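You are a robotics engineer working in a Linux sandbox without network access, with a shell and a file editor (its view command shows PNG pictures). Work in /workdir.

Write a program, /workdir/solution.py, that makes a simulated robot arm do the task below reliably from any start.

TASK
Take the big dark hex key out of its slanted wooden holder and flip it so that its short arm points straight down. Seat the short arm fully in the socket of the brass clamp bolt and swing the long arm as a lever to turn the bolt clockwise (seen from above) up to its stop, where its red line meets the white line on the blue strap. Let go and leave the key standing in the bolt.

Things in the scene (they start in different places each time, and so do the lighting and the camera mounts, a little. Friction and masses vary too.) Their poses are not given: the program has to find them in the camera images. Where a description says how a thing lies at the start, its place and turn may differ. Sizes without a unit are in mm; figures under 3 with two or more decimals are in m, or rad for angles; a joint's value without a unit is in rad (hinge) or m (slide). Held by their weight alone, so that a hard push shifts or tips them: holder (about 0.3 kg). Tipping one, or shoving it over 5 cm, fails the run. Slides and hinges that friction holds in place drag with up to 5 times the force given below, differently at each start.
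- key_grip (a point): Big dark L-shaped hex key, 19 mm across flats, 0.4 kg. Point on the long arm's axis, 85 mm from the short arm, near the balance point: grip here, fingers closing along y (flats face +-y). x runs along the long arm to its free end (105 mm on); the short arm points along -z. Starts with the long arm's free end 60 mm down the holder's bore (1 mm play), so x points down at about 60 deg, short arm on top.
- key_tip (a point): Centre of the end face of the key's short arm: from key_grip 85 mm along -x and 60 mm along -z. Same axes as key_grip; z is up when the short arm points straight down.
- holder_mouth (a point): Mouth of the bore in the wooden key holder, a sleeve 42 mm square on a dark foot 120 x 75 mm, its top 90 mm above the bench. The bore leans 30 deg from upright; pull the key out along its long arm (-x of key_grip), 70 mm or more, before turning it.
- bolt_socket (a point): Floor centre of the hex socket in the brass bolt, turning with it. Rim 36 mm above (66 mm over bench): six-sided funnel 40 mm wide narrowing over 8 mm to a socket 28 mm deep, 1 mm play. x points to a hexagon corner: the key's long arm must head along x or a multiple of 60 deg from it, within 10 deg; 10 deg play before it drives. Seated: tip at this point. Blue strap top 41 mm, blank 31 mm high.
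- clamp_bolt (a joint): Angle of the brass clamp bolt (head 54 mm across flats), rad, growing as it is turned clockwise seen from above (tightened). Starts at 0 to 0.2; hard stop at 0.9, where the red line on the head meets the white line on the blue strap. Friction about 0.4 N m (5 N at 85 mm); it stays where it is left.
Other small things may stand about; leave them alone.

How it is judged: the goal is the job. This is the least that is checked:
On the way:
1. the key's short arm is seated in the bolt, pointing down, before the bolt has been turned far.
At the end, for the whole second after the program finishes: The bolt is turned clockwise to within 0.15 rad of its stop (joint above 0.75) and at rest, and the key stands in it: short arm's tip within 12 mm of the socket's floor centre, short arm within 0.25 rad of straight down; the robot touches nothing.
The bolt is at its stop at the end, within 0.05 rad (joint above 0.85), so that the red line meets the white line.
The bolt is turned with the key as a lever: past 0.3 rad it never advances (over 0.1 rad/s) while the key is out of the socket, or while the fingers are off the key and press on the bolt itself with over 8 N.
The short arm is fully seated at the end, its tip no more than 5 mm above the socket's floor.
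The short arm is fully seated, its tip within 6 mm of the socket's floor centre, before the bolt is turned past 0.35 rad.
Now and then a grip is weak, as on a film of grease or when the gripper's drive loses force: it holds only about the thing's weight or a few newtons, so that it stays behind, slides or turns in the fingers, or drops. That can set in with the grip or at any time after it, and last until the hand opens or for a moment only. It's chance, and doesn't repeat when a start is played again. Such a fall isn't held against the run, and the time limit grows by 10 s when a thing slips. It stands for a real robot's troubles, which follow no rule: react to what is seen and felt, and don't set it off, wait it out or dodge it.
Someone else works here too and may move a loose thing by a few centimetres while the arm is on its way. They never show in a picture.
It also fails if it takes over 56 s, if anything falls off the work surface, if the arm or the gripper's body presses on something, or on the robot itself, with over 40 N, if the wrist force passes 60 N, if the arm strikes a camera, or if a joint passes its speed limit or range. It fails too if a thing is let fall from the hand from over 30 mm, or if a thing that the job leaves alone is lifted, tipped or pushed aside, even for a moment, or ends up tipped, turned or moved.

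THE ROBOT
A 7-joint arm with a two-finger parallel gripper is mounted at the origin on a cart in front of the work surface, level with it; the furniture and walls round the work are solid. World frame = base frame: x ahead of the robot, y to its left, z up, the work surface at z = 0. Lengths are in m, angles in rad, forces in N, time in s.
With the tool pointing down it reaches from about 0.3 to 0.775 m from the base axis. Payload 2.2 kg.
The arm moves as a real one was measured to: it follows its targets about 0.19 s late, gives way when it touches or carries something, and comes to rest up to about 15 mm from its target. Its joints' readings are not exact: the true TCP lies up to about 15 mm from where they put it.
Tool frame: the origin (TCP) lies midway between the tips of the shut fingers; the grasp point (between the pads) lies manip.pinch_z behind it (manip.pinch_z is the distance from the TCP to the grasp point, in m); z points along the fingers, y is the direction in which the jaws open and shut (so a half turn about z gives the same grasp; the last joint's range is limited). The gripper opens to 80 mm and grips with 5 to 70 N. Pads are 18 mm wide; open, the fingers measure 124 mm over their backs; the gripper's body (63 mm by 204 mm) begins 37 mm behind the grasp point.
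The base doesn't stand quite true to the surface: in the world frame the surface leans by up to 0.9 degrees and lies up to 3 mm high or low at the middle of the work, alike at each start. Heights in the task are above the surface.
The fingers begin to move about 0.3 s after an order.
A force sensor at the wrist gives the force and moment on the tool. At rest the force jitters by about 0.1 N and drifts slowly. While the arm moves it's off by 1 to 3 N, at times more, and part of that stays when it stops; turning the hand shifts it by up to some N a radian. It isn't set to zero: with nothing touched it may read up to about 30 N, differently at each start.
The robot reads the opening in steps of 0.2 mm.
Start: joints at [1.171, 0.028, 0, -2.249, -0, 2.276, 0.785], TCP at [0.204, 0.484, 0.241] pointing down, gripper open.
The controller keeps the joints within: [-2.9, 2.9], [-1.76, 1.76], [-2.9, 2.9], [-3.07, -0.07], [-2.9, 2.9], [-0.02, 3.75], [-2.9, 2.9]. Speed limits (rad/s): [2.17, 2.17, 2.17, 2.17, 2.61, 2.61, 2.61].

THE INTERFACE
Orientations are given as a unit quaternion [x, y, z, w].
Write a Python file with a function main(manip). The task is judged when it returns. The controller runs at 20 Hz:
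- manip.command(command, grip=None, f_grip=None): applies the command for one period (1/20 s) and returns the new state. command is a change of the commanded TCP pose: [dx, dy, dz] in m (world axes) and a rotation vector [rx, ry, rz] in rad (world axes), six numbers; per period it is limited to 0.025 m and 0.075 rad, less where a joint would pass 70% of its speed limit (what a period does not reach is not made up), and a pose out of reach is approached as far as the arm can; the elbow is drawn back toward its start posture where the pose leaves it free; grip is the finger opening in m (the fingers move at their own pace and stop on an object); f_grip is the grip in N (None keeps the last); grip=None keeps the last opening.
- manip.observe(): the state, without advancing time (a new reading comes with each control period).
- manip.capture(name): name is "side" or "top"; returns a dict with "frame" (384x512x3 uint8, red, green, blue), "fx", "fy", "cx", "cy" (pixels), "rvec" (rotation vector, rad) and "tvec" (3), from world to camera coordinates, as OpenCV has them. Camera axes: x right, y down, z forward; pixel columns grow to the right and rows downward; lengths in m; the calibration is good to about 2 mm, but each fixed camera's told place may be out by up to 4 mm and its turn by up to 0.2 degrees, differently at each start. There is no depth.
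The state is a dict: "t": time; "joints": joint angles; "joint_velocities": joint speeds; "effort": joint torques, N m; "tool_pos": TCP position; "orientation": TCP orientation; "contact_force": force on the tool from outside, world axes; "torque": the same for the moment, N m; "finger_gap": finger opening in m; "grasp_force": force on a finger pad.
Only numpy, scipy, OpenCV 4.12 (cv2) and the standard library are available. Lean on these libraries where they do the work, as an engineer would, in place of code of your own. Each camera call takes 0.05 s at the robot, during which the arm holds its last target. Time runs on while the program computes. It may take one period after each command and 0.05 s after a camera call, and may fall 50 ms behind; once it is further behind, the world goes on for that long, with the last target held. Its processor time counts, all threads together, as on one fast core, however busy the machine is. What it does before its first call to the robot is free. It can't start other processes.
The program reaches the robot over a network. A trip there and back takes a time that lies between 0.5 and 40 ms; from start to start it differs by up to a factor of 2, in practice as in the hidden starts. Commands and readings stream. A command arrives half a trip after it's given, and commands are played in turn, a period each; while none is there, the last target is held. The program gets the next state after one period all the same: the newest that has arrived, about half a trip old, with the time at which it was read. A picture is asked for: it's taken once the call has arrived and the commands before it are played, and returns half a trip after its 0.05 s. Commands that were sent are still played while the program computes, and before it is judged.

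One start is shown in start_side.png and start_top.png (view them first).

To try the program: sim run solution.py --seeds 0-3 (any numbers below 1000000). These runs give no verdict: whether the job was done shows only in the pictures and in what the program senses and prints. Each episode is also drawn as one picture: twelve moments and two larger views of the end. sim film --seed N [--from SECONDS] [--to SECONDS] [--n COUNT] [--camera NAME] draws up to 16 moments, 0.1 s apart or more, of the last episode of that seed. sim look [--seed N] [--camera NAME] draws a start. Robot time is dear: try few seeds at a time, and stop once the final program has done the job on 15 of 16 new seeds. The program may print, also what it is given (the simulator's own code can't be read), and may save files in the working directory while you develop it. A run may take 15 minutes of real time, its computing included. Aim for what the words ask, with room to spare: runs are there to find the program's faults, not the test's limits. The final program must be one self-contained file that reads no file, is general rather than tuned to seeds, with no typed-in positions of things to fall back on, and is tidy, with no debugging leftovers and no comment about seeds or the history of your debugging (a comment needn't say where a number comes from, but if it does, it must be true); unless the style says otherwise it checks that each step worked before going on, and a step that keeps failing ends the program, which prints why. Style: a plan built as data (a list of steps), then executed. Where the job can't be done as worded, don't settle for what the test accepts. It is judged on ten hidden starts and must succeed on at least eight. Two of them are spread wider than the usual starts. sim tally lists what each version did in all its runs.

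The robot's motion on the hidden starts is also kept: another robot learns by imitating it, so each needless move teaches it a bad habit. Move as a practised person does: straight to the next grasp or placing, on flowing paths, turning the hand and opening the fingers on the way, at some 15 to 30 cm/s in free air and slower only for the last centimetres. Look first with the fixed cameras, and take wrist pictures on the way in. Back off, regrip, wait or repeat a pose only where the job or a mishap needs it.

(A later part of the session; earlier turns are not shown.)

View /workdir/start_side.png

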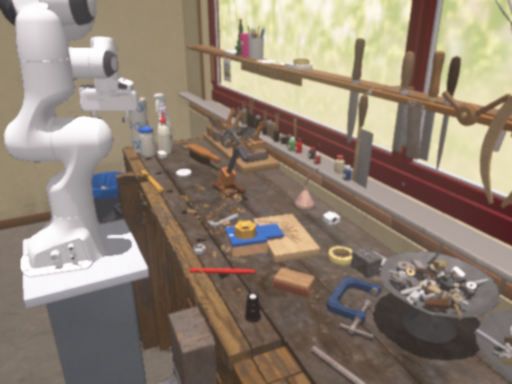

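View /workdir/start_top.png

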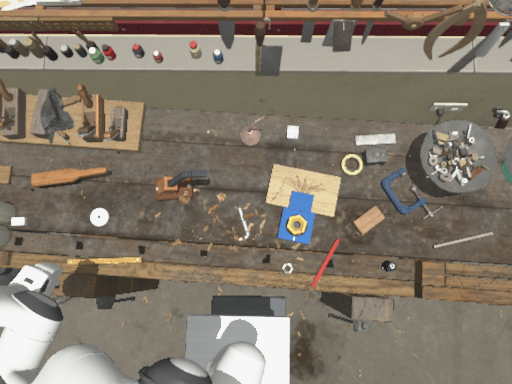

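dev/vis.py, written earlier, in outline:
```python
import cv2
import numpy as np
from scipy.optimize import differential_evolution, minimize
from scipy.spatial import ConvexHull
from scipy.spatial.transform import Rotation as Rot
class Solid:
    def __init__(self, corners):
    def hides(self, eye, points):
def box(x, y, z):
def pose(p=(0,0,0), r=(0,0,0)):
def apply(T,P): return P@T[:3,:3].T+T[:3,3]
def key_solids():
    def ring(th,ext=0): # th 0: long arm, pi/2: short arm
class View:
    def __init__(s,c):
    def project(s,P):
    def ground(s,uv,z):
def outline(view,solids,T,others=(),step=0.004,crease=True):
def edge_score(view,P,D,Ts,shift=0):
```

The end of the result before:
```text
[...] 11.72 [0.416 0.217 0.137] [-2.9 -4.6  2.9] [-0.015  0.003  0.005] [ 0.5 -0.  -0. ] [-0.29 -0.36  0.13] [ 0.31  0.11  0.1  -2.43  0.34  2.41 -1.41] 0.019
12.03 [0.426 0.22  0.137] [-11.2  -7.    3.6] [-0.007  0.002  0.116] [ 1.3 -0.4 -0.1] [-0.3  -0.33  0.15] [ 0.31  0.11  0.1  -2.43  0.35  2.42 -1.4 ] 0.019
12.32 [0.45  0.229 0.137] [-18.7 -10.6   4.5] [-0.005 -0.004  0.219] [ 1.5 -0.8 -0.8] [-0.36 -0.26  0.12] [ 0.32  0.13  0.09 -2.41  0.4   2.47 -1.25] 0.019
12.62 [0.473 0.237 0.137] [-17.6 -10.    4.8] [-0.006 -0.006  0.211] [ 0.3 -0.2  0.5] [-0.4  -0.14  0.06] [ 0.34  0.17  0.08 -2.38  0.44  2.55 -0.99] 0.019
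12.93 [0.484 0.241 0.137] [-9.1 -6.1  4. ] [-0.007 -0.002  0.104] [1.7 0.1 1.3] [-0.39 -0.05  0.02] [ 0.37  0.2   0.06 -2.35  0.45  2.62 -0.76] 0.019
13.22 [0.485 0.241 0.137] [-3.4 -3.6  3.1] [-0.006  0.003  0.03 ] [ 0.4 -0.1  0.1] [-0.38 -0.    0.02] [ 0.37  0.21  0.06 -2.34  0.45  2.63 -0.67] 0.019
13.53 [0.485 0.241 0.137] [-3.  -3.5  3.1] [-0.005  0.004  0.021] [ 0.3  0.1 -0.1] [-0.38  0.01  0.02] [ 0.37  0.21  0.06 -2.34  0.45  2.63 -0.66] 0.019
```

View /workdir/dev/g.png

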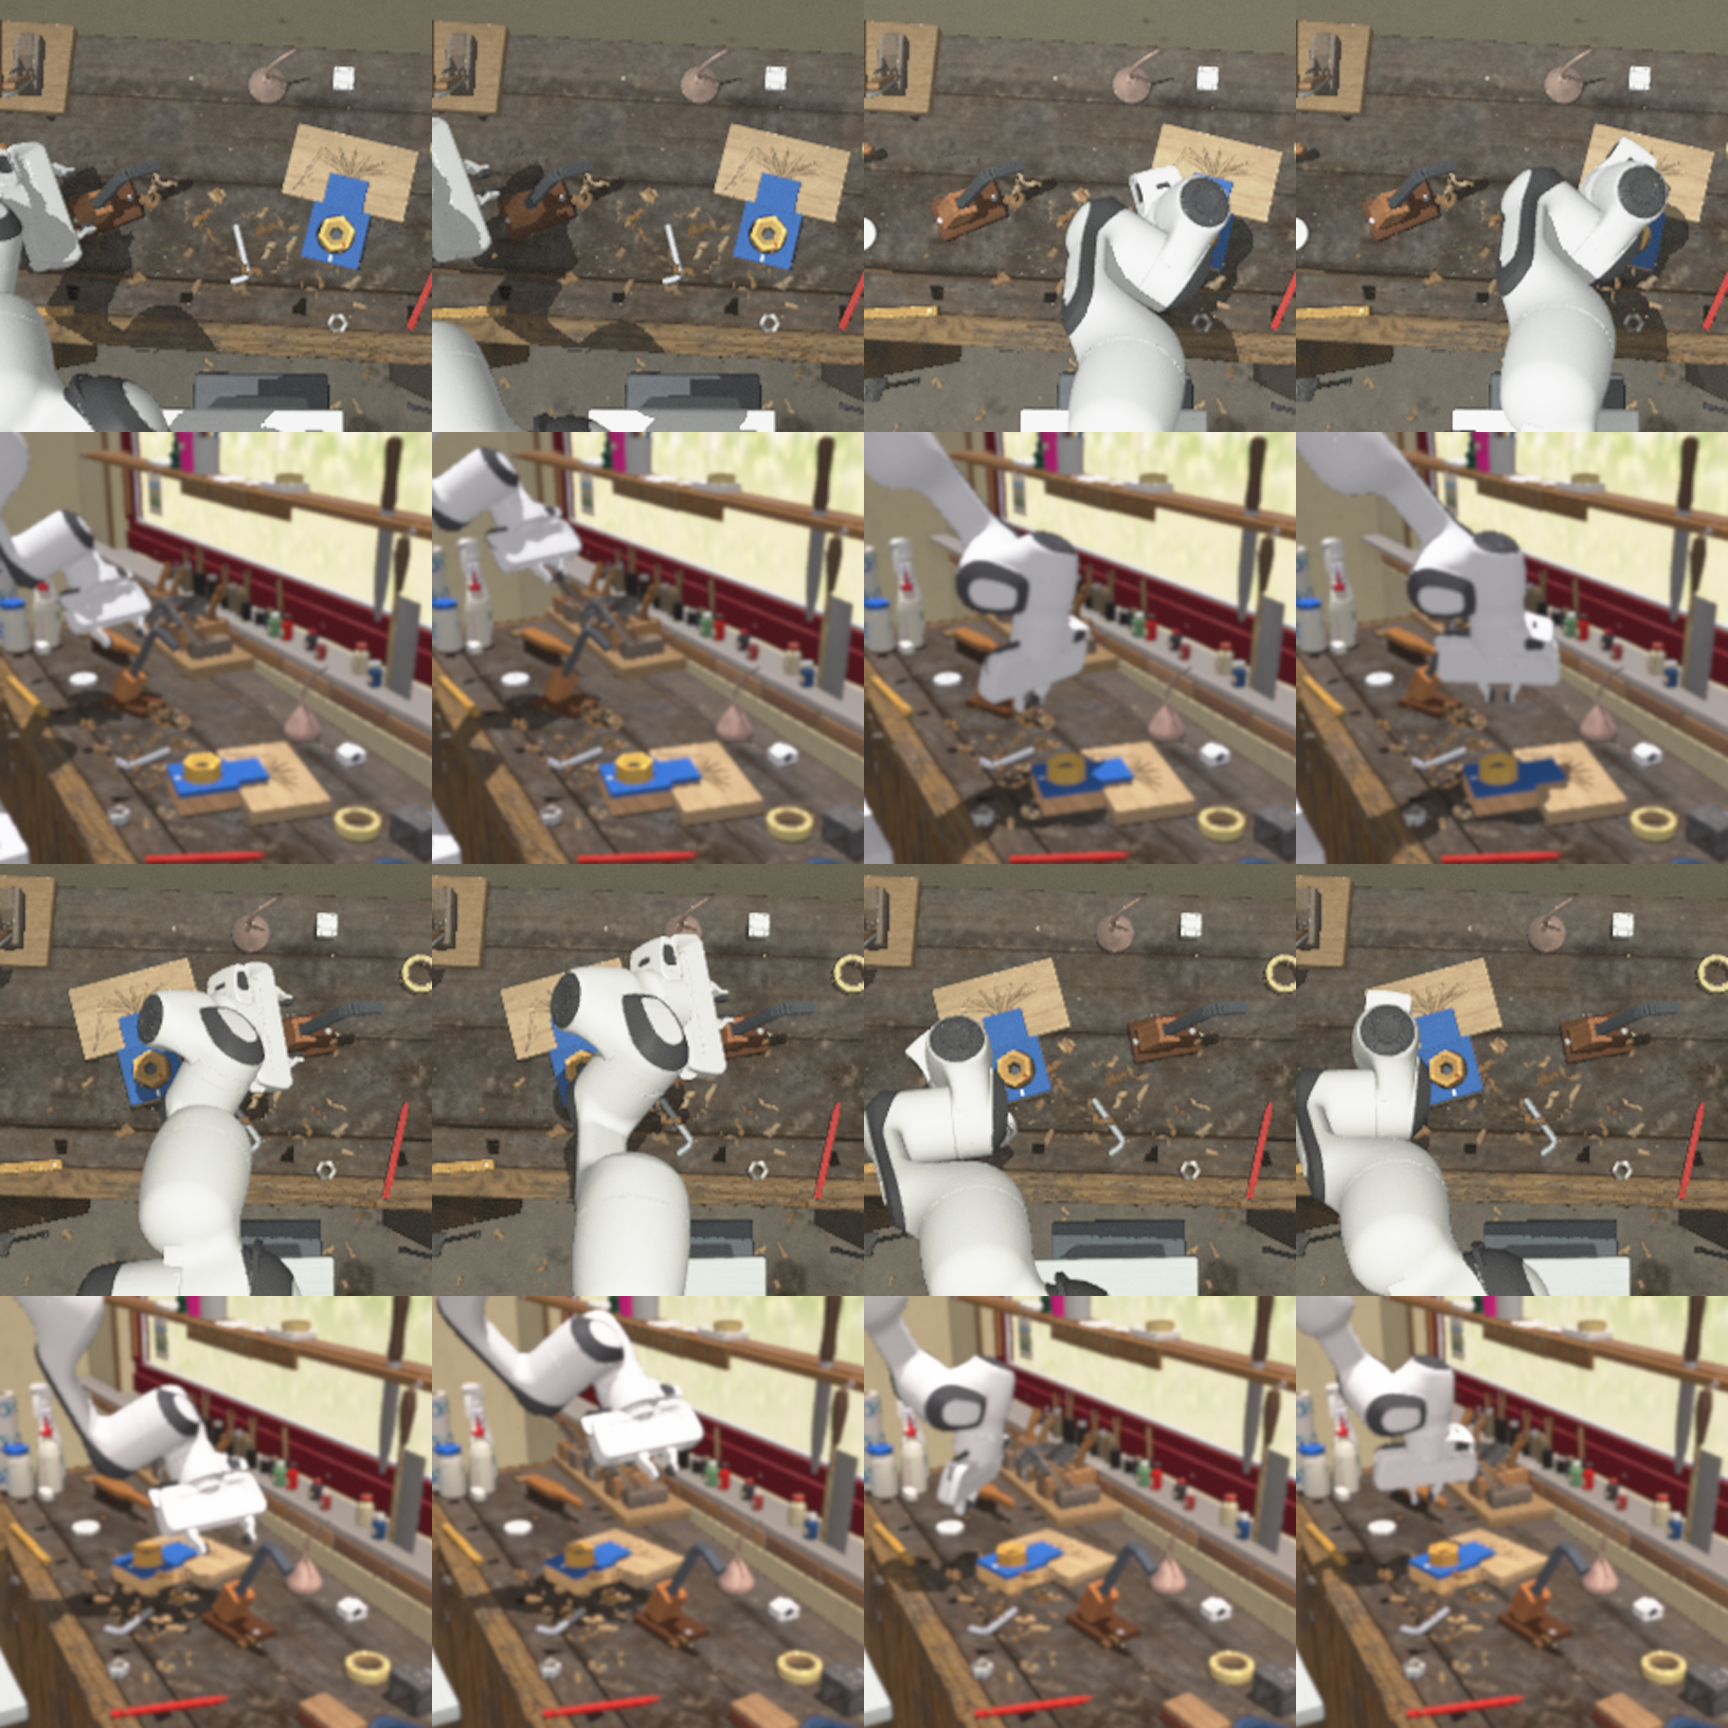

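```bash
cd /workdir; cat > dev/hand.py <<'E'
import sys,pickle;sys.path.insert(0,'dev')
from vis import *
def slab(rows):
    return np.vstack([box((-x,x),y,(z,)) for x,y,z in rows])
def hand(gap,g=(.0,)):
    z0=-.1122
    body=slab([(.018,(-.100,.100),z0+.066),(.020,(-.102,.102),z0+.055),(.026,(-.102,.102),z0+.012),(.026,(-.095,.095),z0+.002)])
    S=[Solid(body)]
    for s in (-1,1):
        S.append(Solid(slab([(.0105,(s*(gap/2+.008),s*(gap/2+.026)),z0+.066),(.009,(s*gap/2,s*(gap/2+.014)),z0+.094),(.009,(s*gap/2,s*(gap/2+.006)),0)])))
    a=np.linspace(0,2*np.pi,12,endpoint=False)
    S.append(Solid([(.04*np.cos(t),.04*np.sin(t),z0+z) for t in a for z in (0,-.19)]))
    return S
def tool(s):
    T=np.eye(4);T[:3,:3]=Rot.from_quat(s['orientation']).as_matrix();T[:3,3]=s['tool_pos'];return T
if __name__=='__main__':
  rows=[]
  for sd in (0,1):
    log,shots=pickle.load(open(f'data/e1_{sd}.pkl','rb'))
    for k in (2,3):
        r=[]
        for sh in shots[2:]:
            v=View(sh[k]);T=tool(sh[1]);S=hand(sh[1]['finger_gap'])
            r.append(draw(v,[(apply(T,outline(v,S,T,step=.003,crease=False)[0]),(0,0,255))],apply(T,np.array([0,0,-.11])),r=55,z=4))
        rows.append(np.hstack(r))
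  cv2.imwrite('dev/g.png',np.vstack(rows))
E
python3 dev/hand.py
```

View /workdir/dev/g.png

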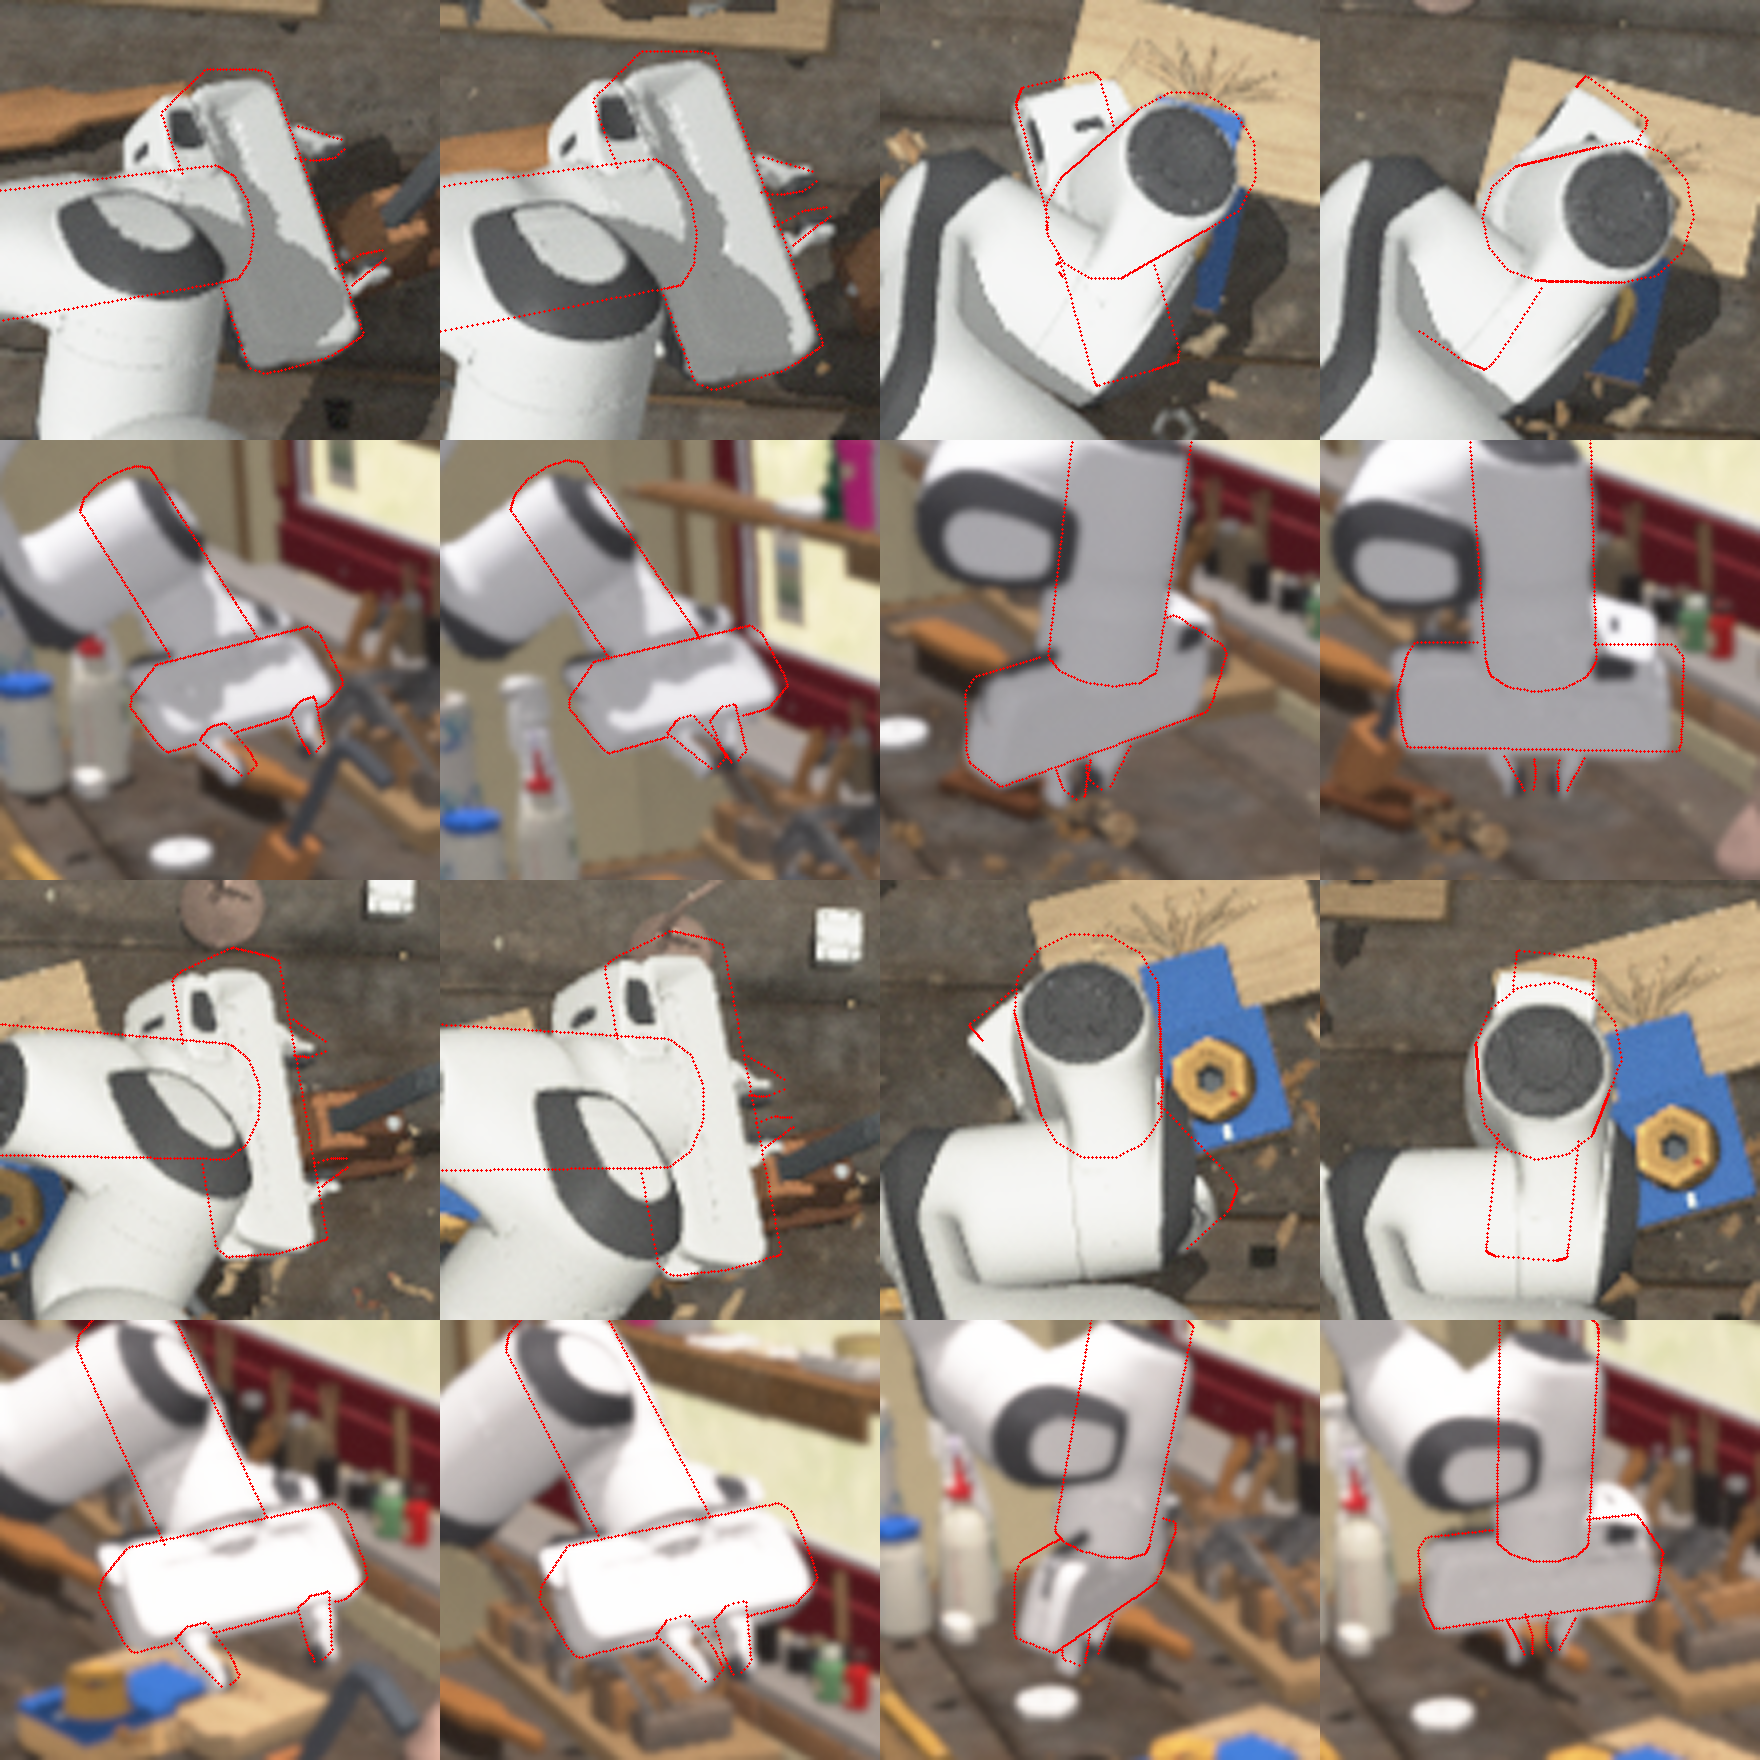

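```bash
cd /workdir; cat > dev/kin.py <<'E'
import numpy as np
from scipy.spatial.transform import Rotation as Rot
DH=[(0,.333,0),(0,0,-1),(0,.316,1),(.0825,0,1),(-.0825,.384,-1),(0,0,1),(.088,0,1)]
def frames(q):
    T=np.eye(4);F=[]
    for (a,d,k),t in zip(DH,q):
        ca,sa=(1,0) if k==0 else (0,k);c,s=np.cos(t),np.sin(t)
        T=T@np.array([[c,-s,0,a],[s*ca,c*ca,-sa,-d*sa],[s*sa,c*sa,ca,d*ca],[0,0,0,1]]);F.append(T)
    E=np.eye(4);E[:3,:3]=Rot.from_rotvec([0,0,-np.pi/4]).as_matrix();E[2,3]=.107+.1122
    return F,T@E
def jac(q):
    F,E=frames(q);return np.array([np.r_[np.cross(f[:3,2],E[:3,3]-f[:3,3]),f[:3,2]] for f in F]).T
E
cat > dev/id.py <<'E'
import sys,pickle;sys.path.insert(0,'dev')
from kin import *
np.set_printoptions(precision=4,suppress=True,linewidth=200)
for w in (1e-4,3e-4,1e-3,3e-3,1e-2):
 for sds in ((0,),(1,)):
  A=[];B=[]
  for sd in sds:
    log,_=pickle.load(open(f'data/e1_{sd}.pkl','rb'))
    t=np.array([l[0]['t'] for l in log]);q=np.array([l[0]['joints'] for l in log]);qd=np.array([l[0]['joint_velocities'] for l in log]);qdd=np.gradient(qd,t,axis=0)
    z=np.zeros(7)
    for i,(s,p,r) in enumerate(log):
        if i: dq=q[i]-q[i-1];z=z+(np.sign(dq)-z)*(1-np.exp(-np.abs(dq)/w))
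        J=jac(q[i]);e=np.r_[p-s['tool_pos'],(Rot.from_quat(r)*Rot.from_quat(s['orientation']).inv()).as_rotvec()];W=np.array([1,1,1,.25,.25,.25])
        A.append(np.hstack([J*qd[i],J*qdd[i],J*z,J])*W[:,None]);B.append(e*W)
  A=np.vstack(A);B=np.hstack(B);x=np.linalg.lstsq(A,B,rcond=None)[0]
  print(w,sds,np.std(A@x-B));print(x.reshape(4,7))
print(frames(q[-1])[1][:3,3]-s['tool_pos'],(Rot.from_matrix(frames(q[-1])[1][:3,:3])*Rot.from_quat(s['orientation']).inv()).as_rotvec())
print(t[:12],t[48:58])
E
python3 dev/id.py
cat > dev/hand2.py <<'E'
import sys,pickle;sys.path.insert(0,'dev')
from vis import *
from hand import slab,tool
from kin import frames
np.set_printoptions(precision=4,suppress=True,linewidth=200)
def hand(gap,g):
    z0=-.1122
    xf,xm,yp,yn,zf,ch,fo,ft,xb,zb,cr,cz=g
    body=slab([(xf-ch/2,(-yn+ch,yp-ch),z0+zf),(xf,(-yn,yp),z0+zf-.008),(xm,(-yn,yp),z0+.02),(xb,(-yn,yp),z0+zb)])
    S=[Solid(body)]
    for s in (-1,1):
        S.append(Solid(slab([(.0105,(s*(gap/2+.006),s*(gap/2+fo)),z0+.062),(.009,(s*gap/2,s*(gap/2+ft)),0)])))
    return S
def cyl(r,z):
    return Solid([(r*np.cos(t),r*np.sin(t),k) for t in np.linspace(0,2*np.pi,12,endpoint=False) for k in z])
def arm(q):
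    F,_=frames(q)
    return [([cyl(.048,(-.085,.105))],F[6]),([cyl(.06,(-.06,.10))],F[5]),([cyl(.07,(-.39,.05))],F[4])]
g=np.array([.018,.024,.101,.101,.066,.004,.024,.007,.026,.004,0,0])
D=[]
for sd in (0,1):
    log,shots=pickle.load(open(f'data/e1_{sd}.pkl','rb'))
    for sh in shots[2:]: D.append([sh[1],[View(sh[2]),View(sh[3])],np.zeros(3)])
def fit(d,g,r,pop=15,it=15):
    s,V,x0=d;T=tool(s);S=hand(s['finger_gap'],g);o=arm(s['joints']);T0=T.copy()
    O=[outline(v,S,T,o,step=.002,crease=False) for v in V]
    O=[(P[k],D_[k]) for P,D_ in O for k in [np.repeat(P.reshape(-1,RUN,3)[:,:,2].mean(1)>-.1,RUN)]]
    def f(x):
        Ts=np.tile(T,(x.shape[1],1,1));Ts[:,:3,3]+=x.T
        return -sum(edge_score(v,*oo,Ts) for v,oo in zip(V,O) if len(oo[0]))
    res=differential_evolution(f,list(zip(x0-r,x0+r)),vectorized=True,updating='deferred',popsize=pop,maxiter=it,polish=False,rng=0,tol=1e-4)
    return res.x,-res.fun/sum(len(o[0]) for o in O)*RUN,O
for d in D: d[2]=fit(d,g,.02,30,30)[0];print(d[2])
for it in range(2):
  for j in range(9):
    c=g[j]+.0012*np.arange(-2,3);sc=[]
    for a in c: h=g.copy();h[j]=a;sc.append(np.mean([fit(d,h,.002,8,8)[1] for d in D]))
    g[j]=c[np.argmax(sc)];print(j,g[j],np.round(sc,3))
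  for d in D: d[2]=fit(d,g,.004)[0];print(d[2])
print(g)
rows=[]
for sd in (0,1):
  for k in (0,1):
    r=[]
    for d in D[4*sd:4*sd+4]:
        T=tool(d[0]);T[:3,3]+=d[2];O=fit(d,g,.001,5,1)[2]
        r.append(draw(d[1][k],[(apply(T,O[k][0][::2]),(0,0,255))],apply(T,np.array([0,0,-.06])),r=44,z=5))
    rows.append(np.hstack(r))
cv2.imwrite('dev/g.png',np.vstack(rows))
E
time python3 dev/hand2.py
```

View /workdir/dev/g.png

```text
0.0001 (0,) 0.0026616071721359703
[[ 0.1645  0.2153  0.1585  0.2234  0.1793  0.197   0.1756]
 [ 0.0163  0.0186  0.0136  0.0182  0.0111  0.0086  0.0098]
 [ 0.003   0.0052  0.0016 -0.0008  0.0185  0.0104  0.015 ]
 [ 0.0086  0.0002 -0.0073  0.0026  0.0065 -0.0048 -0.0045]]
0.0001 (1,) 0.0023273306638357596
[[ 0.1894  0.1801  0.1572  0.2237  0.1784  0.1718  0.1853]
 [ 0.0073  0.0207  0.0164  0.0202  0.0093  0.0101  0.0131]
 [ 0.0026  0.0113  0.0018  0.0029  0.017   0.0191  0.0184]
 [-0.0026 -0.0037  0.0035 -0.004   0.0059 -0.0006 -0.0031]]
0.0003 (0,) 0.0026774478613781297
[[ 0.1649  0.2162  0.1649  0.2249  0.1795  0.2014  0.1774]
 [ 0.0161  0.0187  0.0146  0.018   0.0113  0.0089  0.0101]
 [ 0.0028  0.005   0.0004 -0.0011  0.0187  0.0089  0.0136]
 [ 0.0031 -0.     -0.002   0.0027  0.0062 -0.0047 -0.0042]]
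0.0003 (1,) 0.002289255271515568
[[ 0.1864  0.1821  0.1658  0.2307  0.1782  0.1649  0.1863]
 [ 0.0074  0.0204  0.0177  0.0202  0.0096  0.0101  0.0135]
 [ 0.0028  0.0112  0.0013  0.0019  0.0175  0.0204  0.0174]
 [ 0.0054 -0.0037 -0.0044 -0.0039  0.0064 -0.001  -0.0038]]
0.001 (0,) 0.0027889647091949455
[[ 0.1643  0.2213  0.1742  0.2276  0.1869  0.2085  0.183 ]
 [ 0.0156  0.0189  0.015   0.0184  0.0116  0.0094  0.0106]
 [ 0.0027  0.0037 -0.001  -0.0019  0.0153  0.0066  0.0109]
 [-0.0001  0.      0.0008  0.0031  0.0067 -0.005  -0.004 ]]
0.001 (1,) 0.0023751029834353198
[[ 0.1841  0.1927  0.1707  0.2389  0.1798  0.1748  0.1894]
 [ 0.0086  0.0202  0.0191  0.0193  0.0102  0.012   0.014 ]
 [ 0.0029  0.0093  0.001   0.0004  0.0169  0.0185  0.0157]
 [ 0.0112 -0.0034 -0.0102 -0.0034  0.0068 -0.0016 -0.0045]]
0.003 (0,) 0.0028797450779544068
[[ 0.161   0.2231  0.1857  0.2265  0.1933  0.2112  0.1872]
 [ 0.0163  0.0191  0.0144  0.019   0.0123  0.0099  0.0112]
 [ 0.0026  0.0029 -0.0026 -0.0017  0.0122  0.0057  0.0091]
 [ 0.0008  0.0002 -0.0009  0.0031  0.0068 -0.0054 -0.0039]]
0.003 (1,) 0.0024373750015076394
[[ 0.1835  0.1973  0.1705  0.243   0.181   0.1822  0.1914]
 [ 0.01    0.0206  0.0199  0.0178  0.0111  0.0149  0.0148]
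 [ 0.0029  0.0085  0.0011 -0.0003  0.0164  0.0173  0.0149]
 [ 0.0127 -0.0033 -0.0118 -0.0031  0.0069 -0.002  -0.0047]]
0.01 (0,) 0.002945338623687153
[[ 0.161   0.2223  0.1898  0.2204  0.1978  0.2095  0.1904]
 [ 0.0179  0.0203  0.0133  0.0205  0.0132  0.0112  0.0118]
 [ 0.0026  0.0026 -0.0033 -0.0001  0.0102  0.0064  0.0078]
 [ 0.0036  0.0003 -0.004   0.0023  0.0068 -0.0054 -0.0036]]
0.01 (1,) 0.002478791480054418
[[ 0.1813  0.1974  0.1687  0.2377  0.1822  0.1877  0.1928]
 [ 0.0115  0.0224  0.0211  0.0166  0.0122  0.0191  0.0164]
 [ 0.0032  0.0084  0.0015  0.0003  0.0162  0.0168  0.0146]
 [ 0.013  -0.0033 -0.0123 -0.0032  0.007  -0.0021 -0.0048]]
[ 0. -0.  0.] [-0. -0.  0.]
[0.1583 0.2083 0.2583 0.3083 0.3583 0.4083 0.4583 0.5083 0.5583 0.6083 0.6583 0.7083] [2.5583 2.6083 2.6583 2.7083 2.7583 2.8083 2.8583 2.9083 2.9583 3.0083]
[-0.0042  0.0005 -0.0085]
[ 0.0013  0.0028 -0.0062]
[-0.0058  0.005  -0.0069]
[-0.0034  0.0068 -0.0084]
[-0.0031  0.0063 -0.0132]
[-0.0024  0.0062 -0.0111]
[ 0.0064  0.02   -0.0171]
[ 0.0078  0.0187 -0.015 ]
0 0.0192 [1.085 1.09  1.09  1.09  1.088]
1 0.0252 [1.09  1.09  1.09  1.093 1.082]
2 0.09860000000000001 [1.1   1.097 1.093 1.089 1.082]
3 0.09860000000000001 [1.106 1.105 1.1   1.095 1.087]
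4 0.066 [1.091 1.093 1.106 1.103 1.104]
5 0.004 [1.102 1.105 1.106 1.104 1.104]
6 0.0264 [1.101 1.103 1.106 1.11  1.114]
7 0.0094 [1.105 1.109 1.114 1.12  1.128]
8 0.026 [1.122 1.125 1.128 1.122 1.122]
[-0.0035  0.0004 -0.0083]
[-0.0027  0.0018 -0.0069]
[-0.0059  0.0042 -0.0063]
[-0.003   0.0048 -0.0073]
[-0.0046  0.006  -0.0119]
[-0.0041  0.0068 -0.01  ]
[ 0.0033  0.0162 -0.0159]
[ 0.0038  0.0185 -0.0153]
0 0.0192 [1.134 1.133 1.134 1.131 1.129]
1 0.024 [1.134 1.134 1.134 1.127 1.121]
2 0.09980000000000001 [1.126 1.131 1.134 1.134 1.133]
3 0.09620000000000001 [1.141 1.138 1.134 1.127 1.116]
4 0.066 [1.127 1.129 1.141 1.138 1.139]
5 0.004 [1.137 1.138 1.141 1.137 1.138]
6 0.0288 [1.131 1.136 1.141 1.145 1.149]
7 0.0118 [1.134 1.142 1.149 1.157 1.162]
8 0.0248 [1.16  1.163 1.162 1.159 1.155]
[-0.004   0.0002 -0.008 ]
[-0.0033  0.0012 -0.0063]
[-0.0064  0.0043 -0.0066]
[-0.0036  0.0078 -0.008 ]
[-0.0061  0.006  -0.012 ]
[-0.005   0.0067 -0.0087]
[ 0.0016  0.0141 -0.0154]
[ 0.0017  0.0145 -0.0135]
[0.0192 0.024  0.0998 0.0962 0.066  0.004  0.0288 0.0118 0.0248 0.004  0.     0.    ]

real	0m12.539s
user	0m12.967s
sys	0m0.064s
```

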